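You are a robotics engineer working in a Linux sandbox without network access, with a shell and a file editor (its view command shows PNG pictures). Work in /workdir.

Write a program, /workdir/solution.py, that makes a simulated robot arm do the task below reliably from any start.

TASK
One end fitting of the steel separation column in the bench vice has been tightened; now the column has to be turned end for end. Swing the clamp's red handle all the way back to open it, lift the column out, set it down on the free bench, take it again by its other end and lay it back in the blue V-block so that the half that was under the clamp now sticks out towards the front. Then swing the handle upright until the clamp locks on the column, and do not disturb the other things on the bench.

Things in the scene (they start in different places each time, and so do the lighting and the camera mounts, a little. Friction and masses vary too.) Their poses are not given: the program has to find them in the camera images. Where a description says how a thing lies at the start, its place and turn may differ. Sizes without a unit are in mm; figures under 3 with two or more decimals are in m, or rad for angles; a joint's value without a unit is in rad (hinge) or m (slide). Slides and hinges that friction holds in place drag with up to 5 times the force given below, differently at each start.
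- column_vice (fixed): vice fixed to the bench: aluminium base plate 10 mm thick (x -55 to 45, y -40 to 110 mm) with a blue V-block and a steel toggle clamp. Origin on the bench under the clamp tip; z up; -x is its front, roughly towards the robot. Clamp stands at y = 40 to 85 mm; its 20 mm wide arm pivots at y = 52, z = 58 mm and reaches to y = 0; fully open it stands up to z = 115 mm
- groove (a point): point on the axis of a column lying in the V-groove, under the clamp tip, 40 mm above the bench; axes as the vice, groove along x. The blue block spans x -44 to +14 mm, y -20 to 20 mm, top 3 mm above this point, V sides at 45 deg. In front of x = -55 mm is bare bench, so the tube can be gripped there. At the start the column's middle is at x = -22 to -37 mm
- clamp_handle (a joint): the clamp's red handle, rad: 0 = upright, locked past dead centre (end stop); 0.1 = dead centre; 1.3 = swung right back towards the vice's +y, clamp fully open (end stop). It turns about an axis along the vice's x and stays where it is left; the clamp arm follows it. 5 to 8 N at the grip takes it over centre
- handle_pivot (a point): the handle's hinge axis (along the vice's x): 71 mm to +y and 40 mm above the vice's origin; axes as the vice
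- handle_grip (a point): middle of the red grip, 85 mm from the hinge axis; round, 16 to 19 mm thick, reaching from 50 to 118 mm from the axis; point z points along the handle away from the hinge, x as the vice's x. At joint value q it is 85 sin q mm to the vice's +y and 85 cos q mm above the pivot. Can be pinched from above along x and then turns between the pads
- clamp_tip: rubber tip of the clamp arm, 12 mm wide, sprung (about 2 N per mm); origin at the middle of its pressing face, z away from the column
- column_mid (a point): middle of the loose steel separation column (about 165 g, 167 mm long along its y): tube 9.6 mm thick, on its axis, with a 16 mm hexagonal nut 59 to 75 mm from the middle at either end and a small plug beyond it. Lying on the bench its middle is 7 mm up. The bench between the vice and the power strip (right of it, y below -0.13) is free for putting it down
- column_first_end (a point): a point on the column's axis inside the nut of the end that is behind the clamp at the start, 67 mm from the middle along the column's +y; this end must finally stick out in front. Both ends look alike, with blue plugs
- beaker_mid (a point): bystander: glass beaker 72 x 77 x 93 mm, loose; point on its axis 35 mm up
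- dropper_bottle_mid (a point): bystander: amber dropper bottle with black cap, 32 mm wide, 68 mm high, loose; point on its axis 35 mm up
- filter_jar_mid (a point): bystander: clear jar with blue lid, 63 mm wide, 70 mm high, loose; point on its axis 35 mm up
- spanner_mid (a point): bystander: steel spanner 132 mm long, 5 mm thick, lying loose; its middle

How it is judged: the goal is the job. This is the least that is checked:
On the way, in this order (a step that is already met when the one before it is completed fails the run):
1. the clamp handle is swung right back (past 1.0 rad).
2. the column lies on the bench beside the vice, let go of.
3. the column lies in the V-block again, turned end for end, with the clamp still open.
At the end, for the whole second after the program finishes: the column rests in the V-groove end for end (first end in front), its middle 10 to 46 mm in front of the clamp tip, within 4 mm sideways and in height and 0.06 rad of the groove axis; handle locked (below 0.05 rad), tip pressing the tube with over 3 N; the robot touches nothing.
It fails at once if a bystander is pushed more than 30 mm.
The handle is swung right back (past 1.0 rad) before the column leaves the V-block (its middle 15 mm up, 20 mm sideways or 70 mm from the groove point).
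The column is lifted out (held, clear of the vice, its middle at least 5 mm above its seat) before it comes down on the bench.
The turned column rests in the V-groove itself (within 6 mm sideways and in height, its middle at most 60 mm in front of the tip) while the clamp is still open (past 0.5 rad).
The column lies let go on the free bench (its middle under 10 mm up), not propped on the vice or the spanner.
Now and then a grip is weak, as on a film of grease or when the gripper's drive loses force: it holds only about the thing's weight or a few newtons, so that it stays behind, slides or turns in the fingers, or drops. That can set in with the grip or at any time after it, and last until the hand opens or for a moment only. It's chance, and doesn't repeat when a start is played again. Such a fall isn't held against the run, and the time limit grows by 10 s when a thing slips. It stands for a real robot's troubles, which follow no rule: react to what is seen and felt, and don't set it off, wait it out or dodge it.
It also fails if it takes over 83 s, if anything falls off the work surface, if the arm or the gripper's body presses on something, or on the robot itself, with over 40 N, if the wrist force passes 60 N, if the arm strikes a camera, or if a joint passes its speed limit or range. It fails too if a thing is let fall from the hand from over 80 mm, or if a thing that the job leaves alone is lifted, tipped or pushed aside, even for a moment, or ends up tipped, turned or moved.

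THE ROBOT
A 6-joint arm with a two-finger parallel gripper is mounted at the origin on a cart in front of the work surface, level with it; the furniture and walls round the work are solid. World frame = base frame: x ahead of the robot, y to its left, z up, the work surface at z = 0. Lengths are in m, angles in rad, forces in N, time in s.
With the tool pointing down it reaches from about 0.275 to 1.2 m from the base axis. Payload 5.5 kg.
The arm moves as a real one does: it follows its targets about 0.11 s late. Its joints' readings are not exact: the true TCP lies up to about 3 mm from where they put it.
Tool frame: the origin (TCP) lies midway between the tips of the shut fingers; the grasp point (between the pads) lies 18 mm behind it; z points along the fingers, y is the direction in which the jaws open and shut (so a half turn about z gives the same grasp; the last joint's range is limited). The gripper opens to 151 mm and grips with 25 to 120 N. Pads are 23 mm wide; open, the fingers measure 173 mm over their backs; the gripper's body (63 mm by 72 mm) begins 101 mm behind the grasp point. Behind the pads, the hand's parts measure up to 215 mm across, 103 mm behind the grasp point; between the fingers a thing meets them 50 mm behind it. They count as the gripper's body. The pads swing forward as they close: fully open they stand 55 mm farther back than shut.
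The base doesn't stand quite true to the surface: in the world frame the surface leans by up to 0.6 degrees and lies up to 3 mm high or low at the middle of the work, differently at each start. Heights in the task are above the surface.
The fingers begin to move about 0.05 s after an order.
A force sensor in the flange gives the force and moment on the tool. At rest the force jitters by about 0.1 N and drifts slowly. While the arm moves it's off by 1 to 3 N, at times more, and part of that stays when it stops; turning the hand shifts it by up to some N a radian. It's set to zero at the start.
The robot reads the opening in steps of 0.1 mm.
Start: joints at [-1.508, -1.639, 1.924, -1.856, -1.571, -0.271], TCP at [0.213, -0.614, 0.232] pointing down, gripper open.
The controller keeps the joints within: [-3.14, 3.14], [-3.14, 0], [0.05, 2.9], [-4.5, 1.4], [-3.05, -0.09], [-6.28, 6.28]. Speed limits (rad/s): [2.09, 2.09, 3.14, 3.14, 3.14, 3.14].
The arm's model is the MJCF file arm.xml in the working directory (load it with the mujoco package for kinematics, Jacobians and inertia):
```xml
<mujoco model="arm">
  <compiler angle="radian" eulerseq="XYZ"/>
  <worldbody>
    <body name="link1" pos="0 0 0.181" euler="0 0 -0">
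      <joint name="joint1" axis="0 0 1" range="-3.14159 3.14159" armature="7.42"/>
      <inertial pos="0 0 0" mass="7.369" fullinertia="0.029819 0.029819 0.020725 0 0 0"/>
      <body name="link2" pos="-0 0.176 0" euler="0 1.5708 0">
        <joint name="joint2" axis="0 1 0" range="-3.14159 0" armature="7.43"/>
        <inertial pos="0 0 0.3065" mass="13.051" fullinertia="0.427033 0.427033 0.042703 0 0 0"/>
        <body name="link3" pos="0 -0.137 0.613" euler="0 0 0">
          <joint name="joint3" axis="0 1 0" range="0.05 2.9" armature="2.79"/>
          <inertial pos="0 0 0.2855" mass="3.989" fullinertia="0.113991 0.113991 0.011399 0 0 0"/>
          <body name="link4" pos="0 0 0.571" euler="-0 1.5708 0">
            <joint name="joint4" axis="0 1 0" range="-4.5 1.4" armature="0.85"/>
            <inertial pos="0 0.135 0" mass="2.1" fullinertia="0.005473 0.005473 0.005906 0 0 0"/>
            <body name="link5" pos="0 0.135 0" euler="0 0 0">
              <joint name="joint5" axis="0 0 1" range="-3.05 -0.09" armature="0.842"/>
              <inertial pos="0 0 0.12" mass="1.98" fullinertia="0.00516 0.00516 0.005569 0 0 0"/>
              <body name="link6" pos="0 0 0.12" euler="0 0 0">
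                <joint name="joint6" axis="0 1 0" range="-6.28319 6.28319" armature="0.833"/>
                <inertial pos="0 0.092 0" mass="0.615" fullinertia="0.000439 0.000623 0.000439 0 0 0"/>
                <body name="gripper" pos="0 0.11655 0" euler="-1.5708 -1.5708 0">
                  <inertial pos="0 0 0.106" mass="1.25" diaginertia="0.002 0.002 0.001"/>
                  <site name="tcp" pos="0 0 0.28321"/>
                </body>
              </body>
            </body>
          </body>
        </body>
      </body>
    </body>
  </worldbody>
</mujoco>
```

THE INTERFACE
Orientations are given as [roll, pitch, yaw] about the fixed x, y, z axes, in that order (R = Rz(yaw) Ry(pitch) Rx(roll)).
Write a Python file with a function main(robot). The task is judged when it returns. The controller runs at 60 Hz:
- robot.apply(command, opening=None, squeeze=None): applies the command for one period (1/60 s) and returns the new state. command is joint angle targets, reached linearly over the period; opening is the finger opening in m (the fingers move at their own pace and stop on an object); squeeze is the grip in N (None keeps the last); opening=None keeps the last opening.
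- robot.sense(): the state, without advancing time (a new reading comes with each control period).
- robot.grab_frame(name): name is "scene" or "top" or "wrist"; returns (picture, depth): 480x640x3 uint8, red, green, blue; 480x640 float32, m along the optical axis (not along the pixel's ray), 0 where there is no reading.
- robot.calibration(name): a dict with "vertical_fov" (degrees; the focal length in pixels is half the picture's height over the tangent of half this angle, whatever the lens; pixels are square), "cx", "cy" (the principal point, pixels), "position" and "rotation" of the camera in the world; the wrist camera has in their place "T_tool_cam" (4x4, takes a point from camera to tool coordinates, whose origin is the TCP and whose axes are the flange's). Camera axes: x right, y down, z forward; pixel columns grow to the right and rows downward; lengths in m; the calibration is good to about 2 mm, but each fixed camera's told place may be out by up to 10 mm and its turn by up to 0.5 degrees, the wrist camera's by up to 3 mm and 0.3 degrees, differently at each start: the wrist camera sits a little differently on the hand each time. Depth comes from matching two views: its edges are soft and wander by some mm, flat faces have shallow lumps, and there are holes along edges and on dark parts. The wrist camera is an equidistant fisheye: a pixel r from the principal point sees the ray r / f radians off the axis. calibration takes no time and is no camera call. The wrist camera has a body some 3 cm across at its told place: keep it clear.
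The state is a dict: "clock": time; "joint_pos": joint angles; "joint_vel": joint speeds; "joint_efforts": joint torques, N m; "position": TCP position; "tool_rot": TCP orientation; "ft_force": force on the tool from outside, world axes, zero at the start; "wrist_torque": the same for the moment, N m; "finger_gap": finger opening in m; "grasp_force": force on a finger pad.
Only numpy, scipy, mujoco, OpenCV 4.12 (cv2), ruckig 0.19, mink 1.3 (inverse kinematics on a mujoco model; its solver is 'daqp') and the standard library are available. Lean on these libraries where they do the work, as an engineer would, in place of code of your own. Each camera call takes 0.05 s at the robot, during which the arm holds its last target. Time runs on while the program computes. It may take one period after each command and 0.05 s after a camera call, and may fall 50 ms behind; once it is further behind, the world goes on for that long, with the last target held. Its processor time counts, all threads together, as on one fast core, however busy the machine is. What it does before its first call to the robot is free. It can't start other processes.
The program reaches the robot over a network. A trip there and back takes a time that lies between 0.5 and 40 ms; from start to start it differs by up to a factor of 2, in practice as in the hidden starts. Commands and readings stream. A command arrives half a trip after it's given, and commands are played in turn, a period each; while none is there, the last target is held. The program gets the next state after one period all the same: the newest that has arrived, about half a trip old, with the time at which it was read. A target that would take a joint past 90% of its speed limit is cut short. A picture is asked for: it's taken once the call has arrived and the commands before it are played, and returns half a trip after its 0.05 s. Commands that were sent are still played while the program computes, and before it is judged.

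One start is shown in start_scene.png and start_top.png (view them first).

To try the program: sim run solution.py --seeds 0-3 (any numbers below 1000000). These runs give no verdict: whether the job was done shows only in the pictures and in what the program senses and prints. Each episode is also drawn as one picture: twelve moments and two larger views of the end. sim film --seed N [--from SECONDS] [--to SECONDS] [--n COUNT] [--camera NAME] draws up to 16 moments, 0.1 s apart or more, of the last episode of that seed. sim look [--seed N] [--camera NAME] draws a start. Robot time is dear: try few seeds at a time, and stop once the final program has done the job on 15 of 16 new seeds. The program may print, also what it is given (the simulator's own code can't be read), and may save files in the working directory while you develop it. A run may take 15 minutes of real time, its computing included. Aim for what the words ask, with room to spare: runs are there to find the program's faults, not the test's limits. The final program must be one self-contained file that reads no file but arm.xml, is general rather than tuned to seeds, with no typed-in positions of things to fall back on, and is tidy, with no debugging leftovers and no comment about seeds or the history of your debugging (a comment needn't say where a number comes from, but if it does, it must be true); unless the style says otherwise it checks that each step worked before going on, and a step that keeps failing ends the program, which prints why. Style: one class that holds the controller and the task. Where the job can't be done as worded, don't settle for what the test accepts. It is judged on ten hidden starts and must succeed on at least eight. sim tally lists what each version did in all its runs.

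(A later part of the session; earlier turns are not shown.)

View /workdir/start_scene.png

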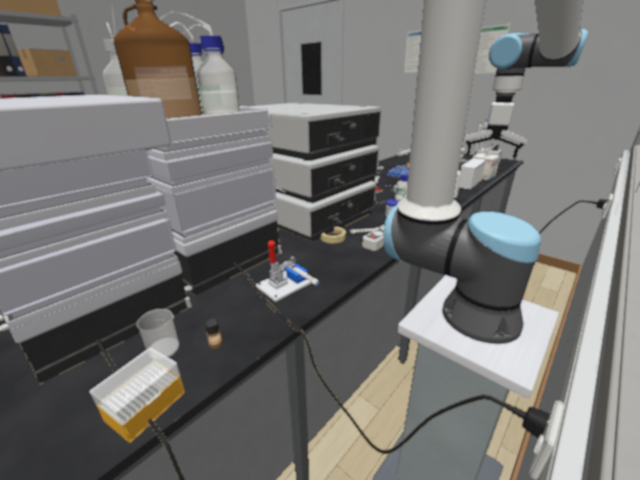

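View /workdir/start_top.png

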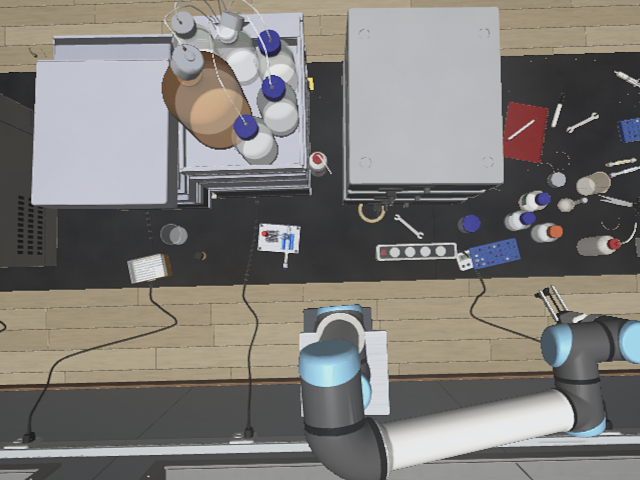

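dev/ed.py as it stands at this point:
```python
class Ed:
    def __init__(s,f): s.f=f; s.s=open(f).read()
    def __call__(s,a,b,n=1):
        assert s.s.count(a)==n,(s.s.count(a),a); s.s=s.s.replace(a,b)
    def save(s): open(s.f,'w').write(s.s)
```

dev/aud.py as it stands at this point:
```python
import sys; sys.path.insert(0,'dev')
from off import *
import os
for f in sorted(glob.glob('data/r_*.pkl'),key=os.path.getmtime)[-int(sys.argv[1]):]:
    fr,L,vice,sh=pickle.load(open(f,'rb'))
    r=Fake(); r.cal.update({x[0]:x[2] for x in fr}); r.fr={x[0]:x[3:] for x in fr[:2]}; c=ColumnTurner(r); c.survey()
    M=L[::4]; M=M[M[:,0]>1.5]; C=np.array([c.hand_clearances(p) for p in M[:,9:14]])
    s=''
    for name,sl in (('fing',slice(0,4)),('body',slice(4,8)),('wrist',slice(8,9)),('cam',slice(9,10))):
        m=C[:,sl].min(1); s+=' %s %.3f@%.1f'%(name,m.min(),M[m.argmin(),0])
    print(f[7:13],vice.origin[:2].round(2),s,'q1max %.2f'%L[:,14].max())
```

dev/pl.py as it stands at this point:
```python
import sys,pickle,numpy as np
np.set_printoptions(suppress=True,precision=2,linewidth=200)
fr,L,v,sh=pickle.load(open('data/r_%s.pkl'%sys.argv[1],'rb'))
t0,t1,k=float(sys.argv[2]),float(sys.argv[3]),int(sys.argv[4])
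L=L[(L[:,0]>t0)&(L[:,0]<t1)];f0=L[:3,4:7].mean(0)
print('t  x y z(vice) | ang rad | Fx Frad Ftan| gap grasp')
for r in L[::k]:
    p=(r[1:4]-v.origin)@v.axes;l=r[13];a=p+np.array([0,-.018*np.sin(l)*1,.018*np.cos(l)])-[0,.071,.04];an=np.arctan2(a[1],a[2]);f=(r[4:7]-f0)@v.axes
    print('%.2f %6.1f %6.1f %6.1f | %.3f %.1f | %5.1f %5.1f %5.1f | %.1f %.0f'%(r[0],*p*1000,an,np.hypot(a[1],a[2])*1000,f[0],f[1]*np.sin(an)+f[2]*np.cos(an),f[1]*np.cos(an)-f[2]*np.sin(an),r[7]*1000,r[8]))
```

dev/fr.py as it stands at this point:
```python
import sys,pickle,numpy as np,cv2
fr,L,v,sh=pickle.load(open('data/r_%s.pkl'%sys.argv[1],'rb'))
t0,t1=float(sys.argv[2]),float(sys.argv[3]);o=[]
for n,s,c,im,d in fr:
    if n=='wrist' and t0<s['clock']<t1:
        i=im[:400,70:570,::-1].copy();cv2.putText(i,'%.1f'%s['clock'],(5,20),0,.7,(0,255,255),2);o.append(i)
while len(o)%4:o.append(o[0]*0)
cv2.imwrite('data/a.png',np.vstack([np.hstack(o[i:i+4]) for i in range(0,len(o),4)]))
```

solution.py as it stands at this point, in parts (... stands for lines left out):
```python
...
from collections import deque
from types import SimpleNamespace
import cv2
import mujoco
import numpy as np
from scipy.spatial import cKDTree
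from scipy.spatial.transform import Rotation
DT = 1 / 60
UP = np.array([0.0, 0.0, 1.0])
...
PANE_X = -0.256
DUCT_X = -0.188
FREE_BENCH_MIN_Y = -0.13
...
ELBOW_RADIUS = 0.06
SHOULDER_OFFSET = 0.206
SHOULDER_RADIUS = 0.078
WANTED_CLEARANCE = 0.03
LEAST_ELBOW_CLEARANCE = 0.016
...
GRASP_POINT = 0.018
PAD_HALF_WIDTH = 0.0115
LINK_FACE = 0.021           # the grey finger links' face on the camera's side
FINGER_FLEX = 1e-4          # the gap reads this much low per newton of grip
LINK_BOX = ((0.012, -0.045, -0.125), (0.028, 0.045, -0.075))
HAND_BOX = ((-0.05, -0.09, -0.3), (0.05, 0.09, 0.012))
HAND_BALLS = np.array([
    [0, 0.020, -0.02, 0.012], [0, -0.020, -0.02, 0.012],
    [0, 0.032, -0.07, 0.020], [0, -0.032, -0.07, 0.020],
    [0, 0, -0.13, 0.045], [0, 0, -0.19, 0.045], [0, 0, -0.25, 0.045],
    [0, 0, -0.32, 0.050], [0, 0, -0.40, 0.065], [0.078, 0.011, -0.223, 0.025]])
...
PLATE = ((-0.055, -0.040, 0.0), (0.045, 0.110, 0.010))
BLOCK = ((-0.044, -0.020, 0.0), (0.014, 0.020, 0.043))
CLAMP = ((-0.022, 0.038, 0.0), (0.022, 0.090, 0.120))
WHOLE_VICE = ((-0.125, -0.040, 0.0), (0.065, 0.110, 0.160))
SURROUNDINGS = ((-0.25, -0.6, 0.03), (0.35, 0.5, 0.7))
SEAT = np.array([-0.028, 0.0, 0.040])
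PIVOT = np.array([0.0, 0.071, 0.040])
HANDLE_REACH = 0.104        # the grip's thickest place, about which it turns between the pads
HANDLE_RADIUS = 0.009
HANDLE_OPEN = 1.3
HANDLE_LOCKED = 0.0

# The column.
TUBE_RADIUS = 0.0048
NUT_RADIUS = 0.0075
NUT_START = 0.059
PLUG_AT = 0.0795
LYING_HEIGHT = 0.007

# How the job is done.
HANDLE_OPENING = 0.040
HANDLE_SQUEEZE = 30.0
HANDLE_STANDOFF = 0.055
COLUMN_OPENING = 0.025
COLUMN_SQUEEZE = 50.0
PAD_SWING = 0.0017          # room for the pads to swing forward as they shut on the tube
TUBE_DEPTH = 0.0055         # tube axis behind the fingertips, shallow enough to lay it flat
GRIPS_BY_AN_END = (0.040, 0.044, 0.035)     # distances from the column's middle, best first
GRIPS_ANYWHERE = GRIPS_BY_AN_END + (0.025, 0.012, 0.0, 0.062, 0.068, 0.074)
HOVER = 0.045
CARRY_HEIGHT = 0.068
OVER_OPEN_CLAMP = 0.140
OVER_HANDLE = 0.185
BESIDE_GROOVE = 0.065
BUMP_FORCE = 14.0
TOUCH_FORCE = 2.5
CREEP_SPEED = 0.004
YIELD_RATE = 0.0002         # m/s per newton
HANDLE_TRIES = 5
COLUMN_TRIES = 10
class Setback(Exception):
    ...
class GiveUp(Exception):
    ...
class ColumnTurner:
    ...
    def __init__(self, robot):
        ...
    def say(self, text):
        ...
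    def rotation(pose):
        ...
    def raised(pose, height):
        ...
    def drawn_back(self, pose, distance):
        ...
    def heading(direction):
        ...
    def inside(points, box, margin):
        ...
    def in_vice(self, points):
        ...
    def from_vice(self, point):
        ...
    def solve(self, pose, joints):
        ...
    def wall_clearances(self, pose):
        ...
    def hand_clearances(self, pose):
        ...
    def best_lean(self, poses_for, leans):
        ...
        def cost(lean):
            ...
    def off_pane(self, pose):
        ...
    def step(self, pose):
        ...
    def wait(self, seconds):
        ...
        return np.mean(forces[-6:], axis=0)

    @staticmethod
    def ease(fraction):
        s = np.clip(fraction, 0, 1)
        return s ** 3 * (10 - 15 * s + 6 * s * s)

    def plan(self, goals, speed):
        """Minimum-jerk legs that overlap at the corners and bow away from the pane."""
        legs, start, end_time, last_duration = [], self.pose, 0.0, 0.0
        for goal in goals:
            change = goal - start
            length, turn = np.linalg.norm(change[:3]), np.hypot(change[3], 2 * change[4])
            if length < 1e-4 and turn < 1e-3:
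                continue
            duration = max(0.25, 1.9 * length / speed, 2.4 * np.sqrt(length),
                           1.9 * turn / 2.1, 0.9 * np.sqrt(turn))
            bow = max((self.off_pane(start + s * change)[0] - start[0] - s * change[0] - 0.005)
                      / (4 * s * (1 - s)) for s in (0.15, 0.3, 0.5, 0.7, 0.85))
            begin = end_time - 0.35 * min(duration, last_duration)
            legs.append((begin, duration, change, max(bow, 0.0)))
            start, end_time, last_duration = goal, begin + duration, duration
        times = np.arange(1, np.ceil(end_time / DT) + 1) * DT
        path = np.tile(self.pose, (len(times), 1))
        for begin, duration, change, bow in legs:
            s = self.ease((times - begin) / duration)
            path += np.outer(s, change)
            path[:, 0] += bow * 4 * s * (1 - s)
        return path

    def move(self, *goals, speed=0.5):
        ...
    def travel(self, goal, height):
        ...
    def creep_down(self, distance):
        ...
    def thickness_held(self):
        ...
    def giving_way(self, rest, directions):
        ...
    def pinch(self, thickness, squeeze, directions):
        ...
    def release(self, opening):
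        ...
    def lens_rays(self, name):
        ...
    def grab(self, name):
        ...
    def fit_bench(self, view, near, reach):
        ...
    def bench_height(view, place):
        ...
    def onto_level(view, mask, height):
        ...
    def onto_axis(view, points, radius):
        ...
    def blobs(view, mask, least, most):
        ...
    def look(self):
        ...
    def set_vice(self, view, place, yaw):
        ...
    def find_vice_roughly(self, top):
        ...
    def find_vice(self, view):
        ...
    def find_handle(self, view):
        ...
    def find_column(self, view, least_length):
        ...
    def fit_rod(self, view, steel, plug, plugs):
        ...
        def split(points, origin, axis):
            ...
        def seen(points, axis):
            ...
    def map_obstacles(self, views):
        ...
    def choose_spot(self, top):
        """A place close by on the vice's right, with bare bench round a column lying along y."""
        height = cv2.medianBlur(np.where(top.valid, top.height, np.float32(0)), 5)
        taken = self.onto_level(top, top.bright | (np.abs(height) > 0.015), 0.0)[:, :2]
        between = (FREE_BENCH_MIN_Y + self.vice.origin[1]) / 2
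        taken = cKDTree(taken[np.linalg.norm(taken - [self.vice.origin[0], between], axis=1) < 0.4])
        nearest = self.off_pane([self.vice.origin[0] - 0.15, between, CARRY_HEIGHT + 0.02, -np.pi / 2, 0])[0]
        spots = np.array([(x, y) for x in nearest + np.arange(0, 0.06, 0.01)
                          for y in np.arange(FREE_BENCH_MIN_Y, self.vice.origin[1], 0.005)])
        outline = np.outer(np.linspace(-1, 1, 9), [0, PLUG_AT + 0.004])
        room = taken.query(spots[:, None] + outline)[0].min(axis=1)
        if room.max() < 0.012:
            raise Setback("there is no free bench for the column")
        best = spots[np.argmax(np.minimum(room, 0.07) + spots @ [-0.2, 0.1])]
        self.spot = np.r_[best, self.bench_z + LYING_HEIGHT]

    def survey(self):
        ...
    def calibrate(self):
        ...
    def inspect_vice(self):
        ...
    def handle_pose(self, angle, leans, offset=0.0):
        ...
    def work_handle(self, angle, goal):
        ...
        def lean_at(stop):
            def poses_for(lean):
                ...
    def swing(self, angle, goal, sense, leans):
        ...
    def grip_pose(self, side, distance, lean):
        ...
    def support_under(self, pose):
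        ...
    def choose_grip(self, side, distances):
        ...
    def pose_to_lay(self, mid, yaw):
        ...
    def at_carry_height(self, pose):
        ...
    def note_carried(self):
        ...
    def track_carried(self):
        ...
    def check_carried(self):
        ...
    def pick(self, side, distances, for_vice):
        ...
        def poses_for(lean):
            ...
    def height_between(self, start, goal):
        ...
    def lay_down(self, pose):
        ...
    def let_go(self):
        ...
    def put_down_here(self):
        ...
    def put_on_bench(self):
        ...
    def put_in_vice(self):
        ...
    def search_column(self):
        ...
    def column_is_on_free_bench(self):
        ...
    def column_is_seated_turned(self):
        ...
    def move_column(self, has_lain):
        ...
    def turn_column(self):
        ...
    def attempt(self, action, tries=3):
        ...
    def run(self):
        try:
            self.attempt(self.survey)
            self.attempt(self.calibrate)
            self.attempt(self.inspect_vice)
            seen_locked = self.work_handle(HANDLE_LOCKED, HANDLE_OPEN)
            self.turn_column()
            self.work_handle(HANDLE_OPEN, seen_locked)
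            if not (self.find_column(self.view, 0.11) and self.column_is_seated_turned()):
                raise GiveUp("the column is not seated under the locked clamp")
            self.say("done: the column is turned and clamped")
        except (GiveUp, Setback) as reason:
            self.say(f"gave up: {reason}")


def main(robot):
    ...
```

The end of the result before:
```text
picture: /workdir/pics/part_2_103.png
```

```bash
cd /workdir; python - <<'E'
import sys; sys.path.insert(0,'dev')
from ed import Ed
rep=Ed('solution.py')
rep("HANDLE_REACH = 0.104","HANDLE_REACH = 0.108")
rep("HANDLE_STANDOFF = 0.055","HANDLE_STANDOFF = 0.048")
rep("> -0.10:","> -0.16:")
rep("np.minimum(room, 0.07)","np.minimum(room, 0.055)")
rep('''            bow = max((self.off_pane(start + s * change)[0] - start[0] - s * change[0] - 0.005)
                      / (4 * s * (1 - s)) for s in (0.15, 0.3, 0.5, 0.7, 0.85))
''','')
rep("max(bow, 0.0)))","self.bow(start, change)))")
rep('''    def plan(self, goals, speed):
        """Minimum-jerk legs that overlap at the corners and bow away from the pane."""''','''    def bow(self, start, change):
        """How far a leg must bow ahead to clear the pane, or back to clear what stands on the bench."""
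        fractions = np.array([0.15, 0.3, 0.4, 0.5, 0.6, 0.7, 0.85])
        shape = 4 * fractions * (1 - fractions)

        def poses(bow):
            return start + np.outer(fractions, change) + np.outer(bow * shape, [1, 0, 0, 0, 0])

        def elbow_gap(bow):
            return min(self.wall_clearances(pose)[0] for pose in poses(bow))

        def hand_gap(bow):
            return min(self.hand_clearances(pose)[HAND_BALLS[:, 2] < -0.1].min() for pose in poses(bow))

        bow = 0.0
        while (lack := LEAST_ELBOW_CLEARANCE - elbow_gap(bow)) > 0:
            bow += lack + 0.003
        if abs(change[3]) > 0.7:
            while hand_gap(bow) < WANTED_CLEARANCE and elbow_gap(bow - 0.01) > LEAST_ELBOW_CLEARANCE:
                if hand_gap(bow - 0.01) < hand_gap(bow) + 0.002:
                    break
                bow -= 0.01
            if hand_gap(bow) < -0.005:
                raise Setback("the hand has no room to turn")
        return bow

    def plan(self, goals, speed):
        """Minimum-jerk legs that overlap at the corners."""''')
rep.save()
E
python dev/wrap.py dev/t.py; sed 's/^TUBE_DEPTH = 0.0055/TUBE_DEPTH = 0.0030/' dev/t.py > dev/ts.py
sim run dev/t.py --seeds 103,106 | grep -v -e 'col v' -e swing -e creep| cut -c1-130;  python dev/aud.py 2; python dev/pl.py 394913 10.2 14.5 20; sim run dev/ts.py --seeds 1,17 | grep -v -e lean -e swing -e creep -e handle| cut -c1-160
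```

```text
seed 103: ran (48.82 s, 0.69 s of it while the program computed)
  peaks (forces smoothed over 0.04 s; joint_speed as a share of its limit): {'wrist_N': 18.82, 'joint_speed': 0.81}
  printed:
    [  6.4 s]   shift [ 2.9103 -2.1871 -0.6274] spot [0.4865 0.015  0.0057]
    [  6.4 s]   lean -0.40 wall [0.0149 0.014 ] hand inf
    [  8.7 s]   vice [443.8879 169.6077  -0.4493] 0.205 linkx 21.08
    [  8.7 s] vice at [ 0.444  0.17  -0.   ], turned 0.20 rad
    [  8.7 s]   lean -0.40 wall [0.019  0.0143] hand inf
    [  8.7 s]   lean -0.05 wall [0.0342 0.0289] hand inf
    [  9.3 s]   handle [0.0002 0.0001]
    [ 14.7 s]   handle [ 1.2878 -0.0021]
    [ 14.7 s] handle at 1.288 rad, on its stop
    [ 14.7 s]   lean 0.20 wall [0.0369 0.1113] hand inf
    [ 17.3 s]   vice [443.8346 166.4197  -1.4253] 0.210 linkx 21.09
    [ 25.3 s] the column lies on the free bench
    [ 25.3 s]   lean 0.18 wall [0.0316 0.1279] hand 0.070
    [ 38.9 s] the column lies turned in the V-block
    [ 38.9 s]   lean -0.40 wall [0.0184 0.0149] hand inf
    [ 38.9 s]   lean -0.05 wall [0.0336 0.0297] hand inf
    [ 41.5 s]   handle [ 1.273  -0.0008]
    [ 47.5 s]   handle [0.0172 0.0001]
    [ 47.5 s] handle at 0.017 rad, on its stop
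    [ 47.5 s] done: the column is turned and clamped
    key 394913 min elbow -0.179 at 15.6167 peak F at 13.5333
seed 106: ran (48.63 s, 0.82 s of it while the program computed)
  peaks (forces smoothed over 0.04 s; joint_speed as a share of its limit): {'wrist_N': 17.28, 'joint_speed': 0.8}
  printed:
    [  6.4 s]   shift [ 1.416  -1.2795  0.225 ] spot [ 0.5017 -0.04    0.0074]
    [  6.4 s]   lean -0.35 wall [0.0352 0.0468] hand inf
    [  8.7 s]   vice [464.4388 132.2297   2.0913] -0.035 linkx 21.00
    [  8.7 s] vice at [0.464 0.132 0.002], turned -0.04 rad
    [  8.7 s]   lean -0.25 wall [0.0346 0.0554] hand inf
    [  8.7 s]   lean -0.00 wall [0.0726 0.0563] hand 0.066
    [  9.5 s]   handle [-0.0064 -0.0003]
    [ 14.9 s]   handle [ 1.2876 -0.0025]
    [ 14.9 s] handle at 1.288 rad, on its stop
    [ 14.9 s]   lean 0.18 wall [0.0392 0.129 ] hand inf
    [ 17.4 s]   vice [463.0577 130.9835   1.1604] -0.032 linkx 21.01
    [ 25.3 s] the column lies on the free bench
    [ 25.3 s]   lean 0.18 wall [0.0372 0.1442] hand 0.044
    [ 38.9 s] the column lies turned in the V-block
    [ 38.9 s]   lean -0.25 wall [0.0342 0.0557] hand inf
    [ 38.9 s]   lean -0.00 wall [0.0717 0.0566] hand 0.067
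    [ 41.4 s]   handle [ 1.28   -0.0011]
    [ 47.3 s]   handle [-0.0001 -0.0005]
    [ 47.3 s] handle at -0.000 rad, on its stop
    [ 47.3 s] done: the column is turned and clamped
    key 373381 min elbow -0.176 at 40.1667 peak F at 13.8
seed 103 drawn, picture: /workdir/pics/film_76_103.png
seed 106 drawn, picture: /workdir/pics/film_76_106.png
2 run
373381 [0.46 0.13]  fing 0.031@29.5 body 0.058@7.0 wrist 0.036@27.0 cam 0.031@27.2 q1max 0.31
394913 [0.44 0.17]  fing 0.069@30.8 body 0.068@26.9 wrist 0.040@26.9 cam 0.034@27.0 q1max 0.48
t  x y z(vice) | ang rad | Fx Frad Ftan| gap grasp
10.22   -0.3   66.2  132.8 | 0.020 109.4 |   0.1   0.1  -0.1 | 25.7 0
10.55   -0.4   66.3  133.1 | 0.021 109.7 |  -5.2   8.5   2.3 | 15.7 29
10.88   -0.6   66.7  133.1 | 0.024 109.8 |  -1.4   3.5  -6.4 | 15.6 30
11.22   -0.6   79.6  132.2 | 0.134 110.1 |  -3.5   5.1  -7.3 | 15.6 30
11.55   -0.7  107.4  125.3 | 0.382 110.6 |  -6.4   6.4  -7.1 | 15.6 31
11.88   -0.8  133.9  111.2 | 0.643 111.0 |  -6.5   2.8  -6.8 | 15.6 31
12.22   -0.9  156.0   91.0 | 0.903 111.2 |  -6.2   4.1  -6.6 | 15.6 31
12.55   -1.0  170.2   69.8 | 1.128 111.4 |  -6.4   2.0  -6.5 | 15.6 31
12.88   -1.1  175.6   57.8 | 1.245 111.5 |  -5.6   1.1  -6.2 | 15.6 32
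13.22   -1.2  176.8   54.6 | 1.275 111.6 |  -4.4   1.0  -6.1 | 15.6 32
13.55   -1.0  177.5   52.6 | 1.293 111.6 |  -9.1   1.4 -18.9 | 15.6 33
13.88   -1.1  177.3   53.3 | 1.287 111.7 |   0.3  -0.7  -0.2 | 40.0 0
14.22   -1.3  178.1   74.5 | 1.119 120.0 |   0.4  -0.7   1.7 | 40.0 0
seed 1: ran (48.43 s, 0.68 s of it while the program computed)
  peaks (forces smoothed over 0.04 s; joint_speed as a share of its limit): {'wrist_N': 21.2, 'joint_speed': 0.74}
  printed:
    [  6.7 s]   shift [ 2.9198  1.1044 -0.3291] spot [0.4596 0.08   0.0083]
    [  9.0 s]   vice [444.5803 245.4144   1.9177] 0.261 linkx 21.00
    [  9.0 s]   col v [-32.4734  -0.5388  40.3471] ax [ 1.     -0.0037 -0.0013] h 40.3
    [  9.0 s] vice at [0.445 0.245 0.002], turned 0.26 rad
    [ 18.2 s]   vice [443.7425 243.7005   1.2281] 0.254 linkx 21.01
    [ 18.2 s]   col v [-33.2176   0.278   40.9839] ax [ 1.      0.0059 -0.0077] h 41.0
    [ 20.5 s]   col v [-34.4834   0.8766  66.5969] ax [ 0.9995 -0.0026 -0.0325] h 66.6 tool [38.3513 -0.7162 -9.5863] [ 0.987   0.0086 -0.1605] was [ 39.323   -
    [ 22.9 s]   col v [ -25.915  -163.4139   67.4943] ax [-0.2617 -0.9651 -0.0038] h 68.5 tool [38.923  -0.5433 -9.7062] [ 0.9867  0.0104 -0.1625] was [38.3513 
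    [ 26.5 s]   col v [ -25.6161 -162.9289    6.3582] ax [-0.2512 -0.9679 -0.0109] h 7.5
    [ 26.5 s] the column lies on the free bench
    [ 30.1 s]   col v [ -25.9966 -165.1538    6.4893] ax [-0.2508 -0.968   0.0069] h 7.4
    [ 33.5 s]   col v [ -27.6281 -165.6275   66.1951] ax [-0.2587 -0.9654  0.0337] h 67.0 tool [39.1672 -1.0427 -7.9965] [-0.9939 -0.0081  0.1102] was [39.7064 
    [ 35.0 s]   col v [-27.7342 -63.9847  68.198 ] ax [-0.9999  0.0093 -0.0055] h 68.5 tool [39.6028 -0.8554 -8.0302] [-0.9939 -0.0093  0.1095] was [39.1672 -1.
    [ 36.0 s]   col v [-22.3156  -0.4498  68.5493] ax [-0.9999  0.008  -0.0061] h 68.5 tool [39.9708 -0.8182 -8.0818] [-0.994  -0.008   0.1093] was [39.6028 -0.
    [ 39.1 s]   col v [-27.8708   0.4167  40.8619] ax [-1.     -0.0052  0.0082] h 40.8
    [ 39.1 s] the column lies turned in the V-block
    [ 47.1 s]   col v [-28.5327   0.6652  40.1203] ax [-0.9999 -0.0062  0.0091] h 40.6
    [ 47.1 s] done: the column is turned and clamped
    key 429575 min elbow -0.18 at 2.4833 peak F at 32.325
seed 17: ran (47.77 s, 0.57 s of it while the program computed)
  peaks (forces smoothed over 0.04 s; joint_speed as a share of its limit): {'wrist_N': 19.63, 'joint_speed': 0.79}
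  printed:
    [  6.8 s]   shift [-0.116  -0.429   1.1471] spot [0.4578 0.025  0.0088]
    [  8.9 s]   vice [457.973  197.979    4.0302] -0.091 linkx 21.04
    [  8.9 s]   col v [-33.9988  -0.4424  40.4403] ax [ 1.     -0.0059 -0.0051] h 40.4
    [  8.9 s] vice at [0.458 0.198 0.004], turned -0.09 rad
    [ 17.5 s]   vice [458.0853 196.2276   3.2255] -0.096 linkx 21.01
    [ 17.5 s]   col v [-34.4674   0.1616  40.7808] ax [ 1.      0.0048 -0.0078] h 40.8
    [ 19.7 s]   col v [-34.6768   0.646   66.1129] ax [ 0.9995 -0.0021 -0.0314] h 66.2 tool [39.142  -0.5046 -9.3189] [ 0.9888  0.0069 -0.1489] was [39.4145 -0.
    [ 21.8 s]   col v [  16.8014 -170.3551   66.7593] ax [ 0.0886 -0.9961 -0.0008] h 68.5 tool [39.0037 -0.2641 -9.3463] [ 0.9888  0.0073 -0.1493] was [39.142  
    [ 25.2 s]   col v [  15.9263 -171.0003    5.6124] ax [ 0.0954 -0.9954 -0.0126] h 7.4
    [ 25.2 s] the column lies on the free bench
    [ 28.9 s]   col v [  17.6211 -172.2582    5.7442] ax [ 0.0945 -0.9955  0.0038] h 7.4
    [ 32.2 s]   col v [  17.1501 -172.3946   65.5897] ax [ 0.087  -0.9958  0.0294] h 67.2 tool [39.6401 -0.6628 -8.2854] [-0.9929 -0.0076  0.1191] was [39.6736 
    [ 34.0 s]   col v [-12.0738 -62.9549  67.0763] ax [-0.9999  0.0122  0.0076] h 67.6 tool [39.9042 -0.409  -8.3155] [-0.993  -0.0122  0.1173] was [39.6401 -0.
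    [ 35.0 s]   col v [-27.8076   0.5142  67.2126] ax [-0.9999  0.0105  0.0024] h 67.2 tool [39.95   -0.3719 -8.2464] [-0.9926 -0.0105  0.1208] was [39.9042 -0.
    [ 38.2 s]   col v [-27.793    0.5511  40.7985] ax [-1.     -0.0009  0.0077] h 40.8
    [ 38.2 s] the column lies turned in the V-block
    [ 46.4 s]   col v [-28.2982   1.4659  40.815 ] ax [-0.9999 -0.0103  0.0024] h 40.2
    [ 46.4 s] done: the column is turned and clamped
    key 409305 min elbow -0.182 at 2.275 peak F at 31.0167
seed 1 drawn, picture: /workdir/pics/film_78_1.png
seed 17 drawn, picture: /workdir/pics/film_78_17.png
2 run
```

```bash
cd /workdir; python - <<'E'
import sys; sys.path.insert(0,'dev')
from ed import Ed
rep=Ed('solution.py')
rep('''            self.turn_column()
''','''            # The vice is fitted anew for the column; the handle's two readings need one and the same fit.
            first_fit = self.vice
            self.turn_column()
            self.vice = first_fit
            self.seat = self.from_vice(SEAT)
''')
rep.save()
E
sim run solution.py --seeds 200-207 | grep -v -e printed -e drawn -e 'free bench' -e 'turned in the V'
```

```text
seed 200: ran (47.56 s, 0.54 s of it while the program computed)
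  peaks (forces smoothed over 0.04 s; joint_speed as a share of its limit): {'wrist_N': 19.05, 'joint_speed': 0.72}
    [  8.5 s] vice at [0.433 0.287 0.002], turned -0.21 rad
    [ 14.4 s] handle at 1.289 rad, on its stop
    [ 46.3 s] handle at -0.023 rad, on its stop
    [ 46.3 s] done: the column is turned and clamped
seed 201: ran (47.08 s, 0.58 s of it while the program computed)
  peaks (forces smoothed over 0.04 s; joint_speed as a share of its limit): {'wrist_N': 18.19, 'joint_speed': 0.79}
    [  8.4 s] vice at [ 0.508  0.159 -0.   ], turned 0.03 rad
    [ 14.3 s] handle at 1.288 rad, on its stop
    [ 45.8 s] handle at -0.029 rad, on its stop
    [ 45.8 s] done: the column is turned and clamped
seed 202: ran (47.75 s, 0.57 s of it while the program computed)
  peaks (forces smoothed over 0.04 s; joint_speed as a share of its limit): {'wrist_N': 17.87, 'joint_speed': 0.8}
    [  8.1 s] vice at [0.46  0.195 0.   ], turned 0.11 rad
    [ 14.3 s] handle at 1.285 rad, on its stop
    [ 46.5 s] handle at -0.009 rad, on its stop
    [ 46.5 s] done: the column is turned and clamped
seed 203: ran (46.87 s, 0.56 s of it while the program computed)
  peaks (forces smoothed over 0.04 s; joint_speed as a share of its limit): {'wrist_N': 21.75, 'joint_speed': 0.76}
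    [  7.8 s] vice at [0.546 0.191 0.004], turned -0.18 rad
    [ 13.7 s] handle at 1.289 rad, on its stop
    [ 45.6 s] handle at -0.032 rad, on its stop
    [ 45.6 s] done: the column is turned and clamped
seed 204: ran (48.01 s, 0.51 s of it while the program computed)
  peaks (forces smoothed over 0.04 s; joint_speed as a share of its limit): {'wrist_N': 20.55, 'joint_speed': 0.77}
    [  8.8 s] vice at [0.481 0.289 0.005], turned -0.18 rad
    [ 14.8 s] handle at 1.295 rad, on its stop
    [ 46.7 s] handle at -0.023 rad, on its stop
    [ 46.7 s] done: the column is turned and clamped
seed 205: ran (48.48 s, 0.61 s of it while the program computed)
  peaks (forces smoothed over 0.04 s; joint_speed as a share of its limit): {'wrist_N': 19.44, 'joint_speed': 0.8}
    [  8.6 s] vice at [0.445 0.153 0.002], turned -0.20 rad
    [ 14.7 s] handle at 1.292 rad, on its stop
    [ 47.2 s] handle at -0.010 rad, on its stop
    [ 47.2 s] done: the column is turned and clamped
seed 206: ran (47.2 s, 0.48 s of it while the program computed)
  peaks (forces smoothed over 0.04 s; joint_speed as a share of its limit): {'wrist_N': 18.21, 'joint_speed': 0.78}
    [  8.4 s] vice at [ 0.522  0.197 -0.   ], turned -0.12 rad
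    [ 14.3 s] handle at 1.288 rad, on its stop
    [ 45.9 s] handle at -0.029 rad, on its stop
    [ 45.9 s] done: the column is turned and clamped
seed 207: ran (48.5 s, 0.59 s of it while the program computed)
  peaks (forces smoothed over 0.04 s; joint_speed as a share of its limit): {'wrist_N': 27.31, 'joint_speed': 0.77}
    [  8.8 s] vice at [0.418 0.227 0.005], turned 0.03 rad
    [ 15.0 s] handle at 1.289 rad, on its stop
    [ 47.2 s] handle at -0.011 rad, on its stop
    [ 47.2 s] done: the column is turned and clamped
8 run
```

```bash
cd /workdir; sim run solution.py --seeds 208-215 | grep -v -e printed -e drawn -e 'free bench' -e 'turned in the V'; sim tally solution.py; ls -t pics | head -18
```

```text
seed 208: ran (47.45 s, 0.31 s of it while the program computed)
  peaks (forces smoothed over 0.04 s; joint_speed as a share of its limit): {'wrist_N': 20.0, 'joint_speed': 0.79}
    [  9.0 s] vice at [0.52  0.258 0.003], turned 0.01 rad
    [ 14.8 s] handle at 1.283 rad, on its stop
    [ 46.1 s] handle at -0.034 rad, on its stop
    [ 46.1 s] done: the column is turned and clamped
seed 209: ran (47.88 s, 0.61 s of it while the program computed)
  peaks (forces smoothed over 0.04 s; joint_speed as a share of its limit): {'wrist_N': 20.97, 'joint_speed': 0.8}
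    [  9.1 s] vice at [0.509 0.253 0.003], turned -0.30 rad
    [ 14.9 s] handle at 1.285 rad, on its stop
    [ 46.6 s] handle at -0.034 rad, on its stop
    [ 46.6 s] done: the column is turned and clamped
seed 210: ran (47.51 s, 0.62 s of it while the program computed)
  peaks (forces smoothed over 0.04 s; joint_speed as a share of its limit): {'wrist_N': 18.17, 'joint_speed': 0.79}
    [  8.5 s] vice at [0.499 0.234 0.   ], turned -0.27 rad
    [ 14.5 s] handle at 1.280 rad, on its stop
    [ 46.1 s] handle at -0.027 rad, on its stop
    [ 46.1 s] done: the column is turned and clamped
seed 211: ran (46.8 s, 0.44 s of it while the program computed)
  peaks (forces smoothed over 0.04 s; joint_speed as a share of its limit): {'wrist_N': 17.95, 'joint_speed': 0.8}
    [  8.3 s] vice at [0.519 0.144 0.001], turned 0.25 rad
    [ 14.1 s] handle at 1.283 rad, on its stop
    [ 45.5 s] handle at -0.030 rad, on its stop
    [ 45.5 s] done: the column is turned and clamped
seed 212: ran (48.5 s, 0.71 s of it while the program computed)
  peaks (forces smoothed over 0.04 s; joint_speed as a share of its limit): {'wrist_N': 18.62, 'joint_speed': 0.78}
    [  8.8 s] vice at [0.465 0.213 0.004], turned 0.17 rad
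    [ 14.9 s] handle at 1.291 rad, on its stop
    [ 47.2 s] handle at -0.016 rad, on its stop
    [ 47.2 s] done: the column is turned and clamped
seed 213: ran (47.85 s, 0.55 s of it while the program computed)
  peaks (forces smoothed over 0.04 s; joint_speed as a share of its limit): {'wrist_N': 18.84, 'joint_speed': 0.77}
    [  8.5 s] vice at [0.459 0.221 0.003], turned -0.07 rad
    [ 14.5 s] handle at 1.283 rad, on its stop
    [ 46.5 s] handle at -0.028 rad, on its stop
    [ 46.5 s] done: the column is turned and clamped
seed 214: ran (55.48 s, 0.65 s of it while the program computed)
  peaks (forces smoothed over 0.04 s; joint_speed as a share of its limit): {'wrist_N': 20.25, 'joint_speed': 0.81}
    [  8.5 s] vice at [0.513 0.241 0.004], turned 0.22 rad
    [ 14.4 s] handle at 1.288 rad, on its stop
    [ 18.3 s] setback: the grip is too weak
    [ 34.8 s] setback: the column slid out of the fingers
    [ 54.2 s] handle at -0.027 rad, on its stop
    [ 54.2 s] done: the column is turned and clamped
seed 215: ran (47.68 s, 0.44 s of it while the program computed)
  peaks (forces smoothed over 0.04 s; joint_speed as a share of its limit): {'wrist_N': 17.65, 'joint_speed': 0.8}
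    [  8.4 s] vice at [0.472 0.195 0.001], turned 0.20 rad
    [ 14.4 s] handle at 1.290 rad, on its stop
    [ 46.4 s] handle at -0.007 rad, on its stop
    [ 46.4 s] done: the column is turned and clamped
8 run
versions 1-5: 28 runs
version 6, dev/p0.py: 20 runs, on seeds 4-23; peak wrist force 0 N, highest fall 0 mm, largest shift of a thing to be left alone 0 mm
version 7, dev/t.py: 1 runs, on seeds 0; peak wrist force 26 N, highest fall 0 mm, largest shift of a thing to be left alone 0 mm
version 8, dev/t.py: 2 runs, on seeds 0-1; peak wrist force 60 N, highest fall 0 mm, largest shift of a thing to be left alone 0 mm
version 9, dev/t.py: 2 runs, on seeds 1,7; peak wrist force 21 N, highest fall 0 mm, largest shift of a thing to be left alone 0 mm
version 10, dev/ti.py: 4 runs, on seeds 4-6,8; peak wrist force 20 N, highest fall 39 mm, largest shift of a thing to be left alone 0 mm
version 11, dev/ti.py: 4 runs, on seeds 5,9-10,14; peak wrist force 20 N, highest fall 30 mm, largest shift of a thing to be left alone 0 mm
version 12, dev/ti.py: 4 runs, on seeds 11-13,17; peak wrist force 19 N, highest fall 30 mm, largest shift of a thing to be left alone 0 mm
version 13, solution.py: 8 runs, on seeds 100-107; peak wrist force 24 N, highest fall 0 mm, largest shift of a thing to be left alone 0 mm
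version 14, dev/t.py: 1 runs, on seeds 103; peak wrist force 25 N, highest fall 5 mm, largest shift of a thing to be left alone 0 mm
version 15, dev/t.py: 2 runs, on seeds 103,106; peak wrist force 19 N, highest fall 0 mm, largest shift of a thing to be left alone 0 mm
version 16, dev/ts.py: 2 runs, on seeds 1,17; peak wrist force 21 N, highest fall 0 mm, largest shift of a thing to be left alone 0 mm
version 17, solution.py as it stands: 16 runs, on seeds 200-215; peak wrist force 27 N, highest fall 3 mm, largest shift of a thing to be left alone 0 mm
film_94_215.png
film_94_214.png
film_94_213.png
film_94_212.png
film_94_211.png
film_94_210.png
film_94_209.png
film_94_208.png
film_86_207.png
film_86_206.png
film_86_205.png
film_86_204.png
film_86_203.png
film_86_202.png
film_86_201.png
film_86_200.png
film_78_17.png
film_78_1.png
```

```bash
cd /workdir; python - <<'E'
import cv2,glob,numpy as np
o=[]
for s in range(200,216):
    im=cv2.imread(glob.glob(f'pics/film_*_{s}.png')[0])[675:,:600][100:290,200:400]
    im=cv2.resize(im,None,fx=2,fy=2,interpolation=cv2.INTER_CUBIC); cv2.putText(im,str(s),(5,22),0,.7,(0,255,255),2); o.append(im)
cv2.imwrite('data/a.png',np.vstack([np.hstack(o[i:i+4]) for i in range(0,16,4)]))
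E
grep -n -i -e seed -e pickle -e 'open(' -e debug solution.py; grep -n '#' solution.py | grep -v -- '-----'; wc -l solution.py
```

View /workdir/data/a.png

```text
18:# The cell. Behind the cart is a wall with a cable duct and a pane that the cameras cannot see.
23:# The arm.
30:# The hand, in the tool frame. Boxes are (lowest corner, highest corner), balls (x, y, z, radius).
33:LINK_FACE = 0.021           # the grey finger links' face on the camera's side
34:FINGER_FLEX = 1e-4          # the gap reads this much low per newton of grip
43:# The vice, in its own frame.
51:HANDLE_REACH = 0.108        # the grip's thickest place, about which it turns between the pads
56:# The column.
63:# How the job is done.
69:PAD_SWING = 0.0017          # room for the pads to swing forward as they shut on the tube
70:TUBE_DEPTH = 0.0055         # tube axis behind the fingertips, shallow enough to lay it flat
71:GRIPS_BY_AN_END = (0.040, 0.044, 0.035)     # distances from the column's middle, best first
81:YIELD_RATE = 0.0002         # m/s per newton
109:        self.camera_shift = np.zeros(3)     # correction of the wrist camera's place, tool frame
112:        self.spot = None                    # where the column's middle is put on the bench
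114:        self.seat = None                    # where the column's middle goes in the V-block
115:        self.column = None                  # .mid, and .axis pointing at the first end
116:        self.carried = None                 # the same in the tool frame, while it is held
519:            return None     # part of something wider
889:            # The vice is fitted anew for the column; the handle's two readings need one and the same fit.
903 solution.py
```

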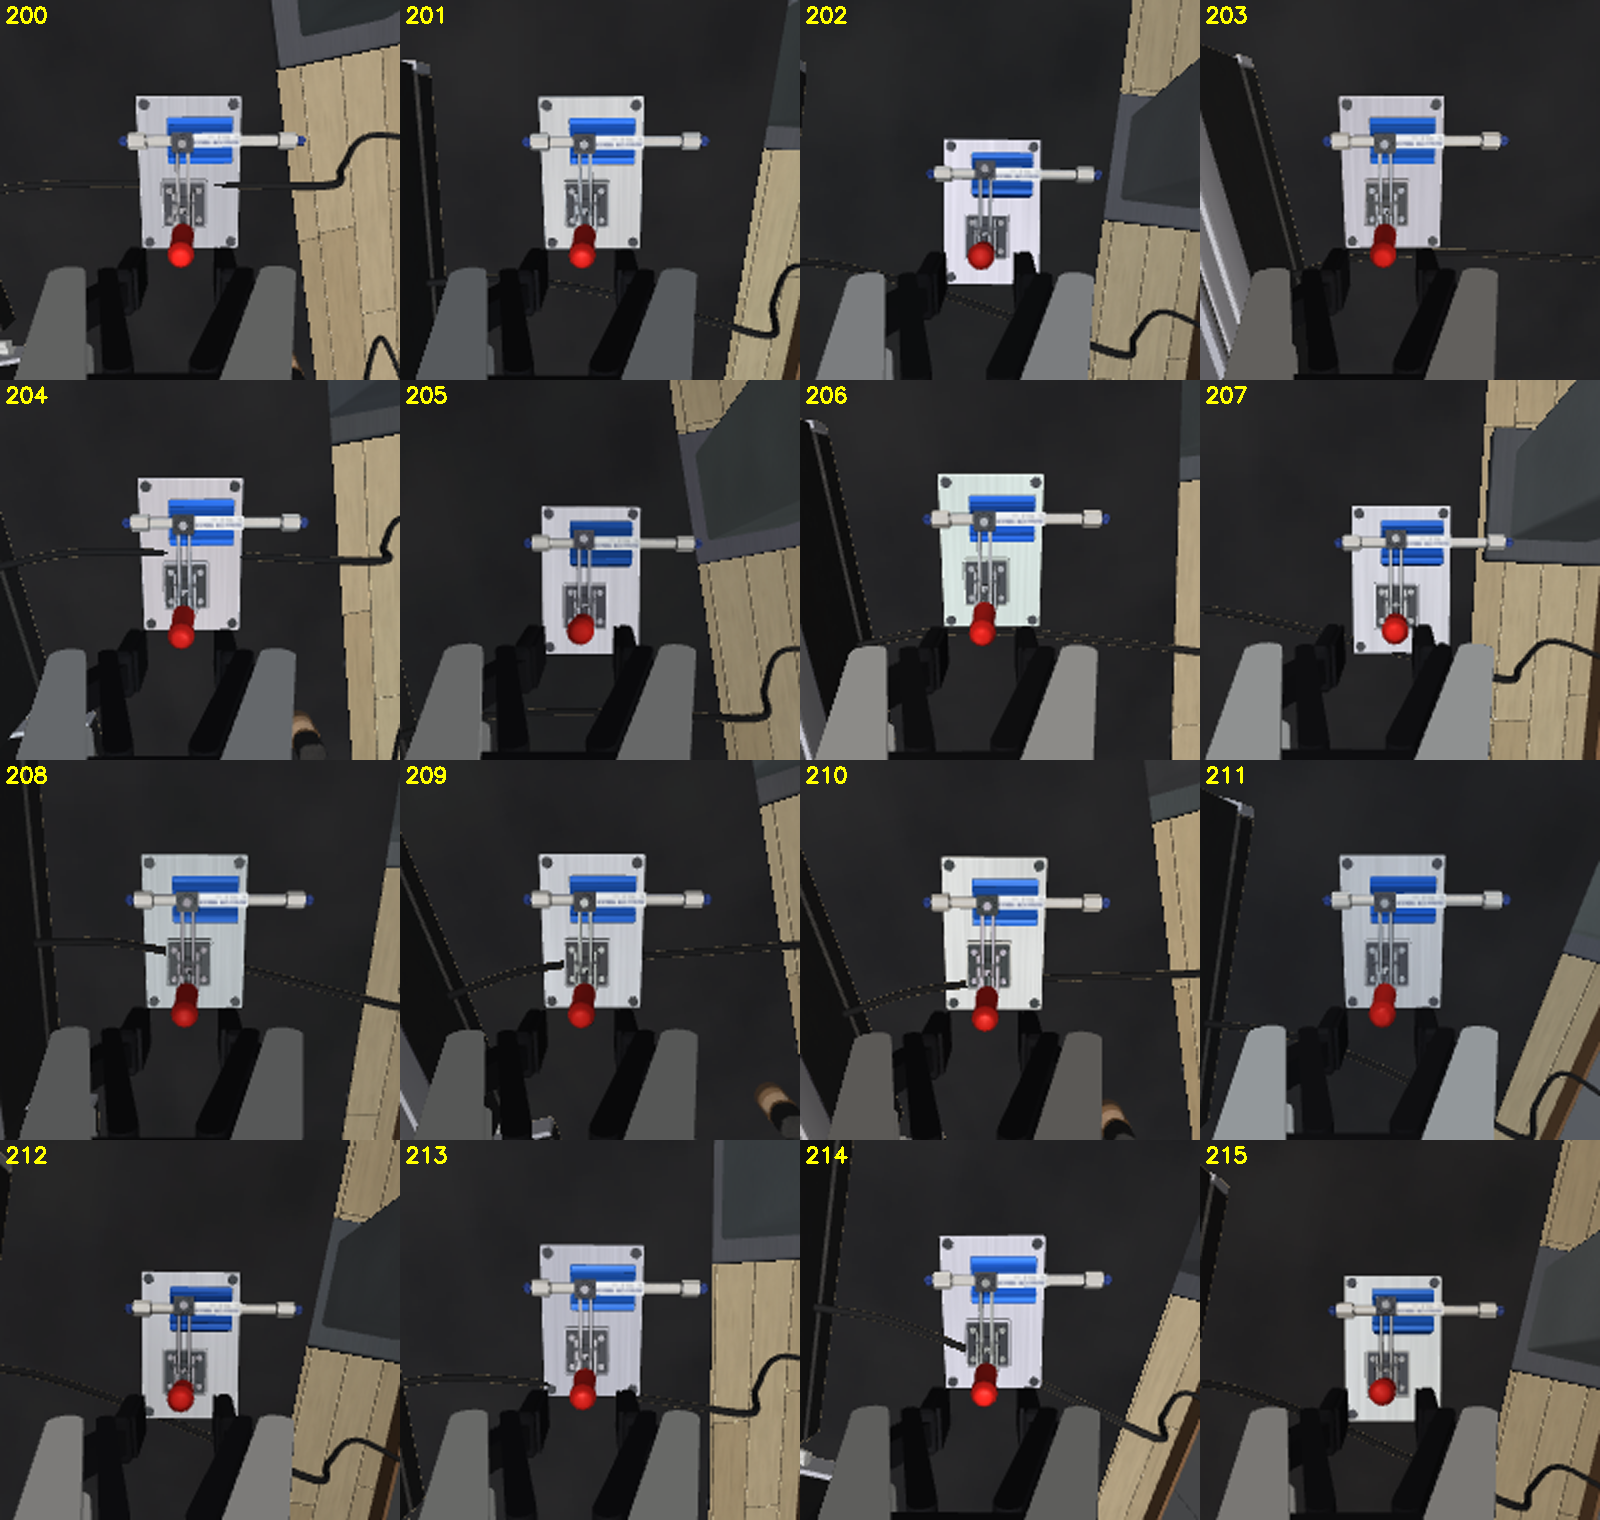

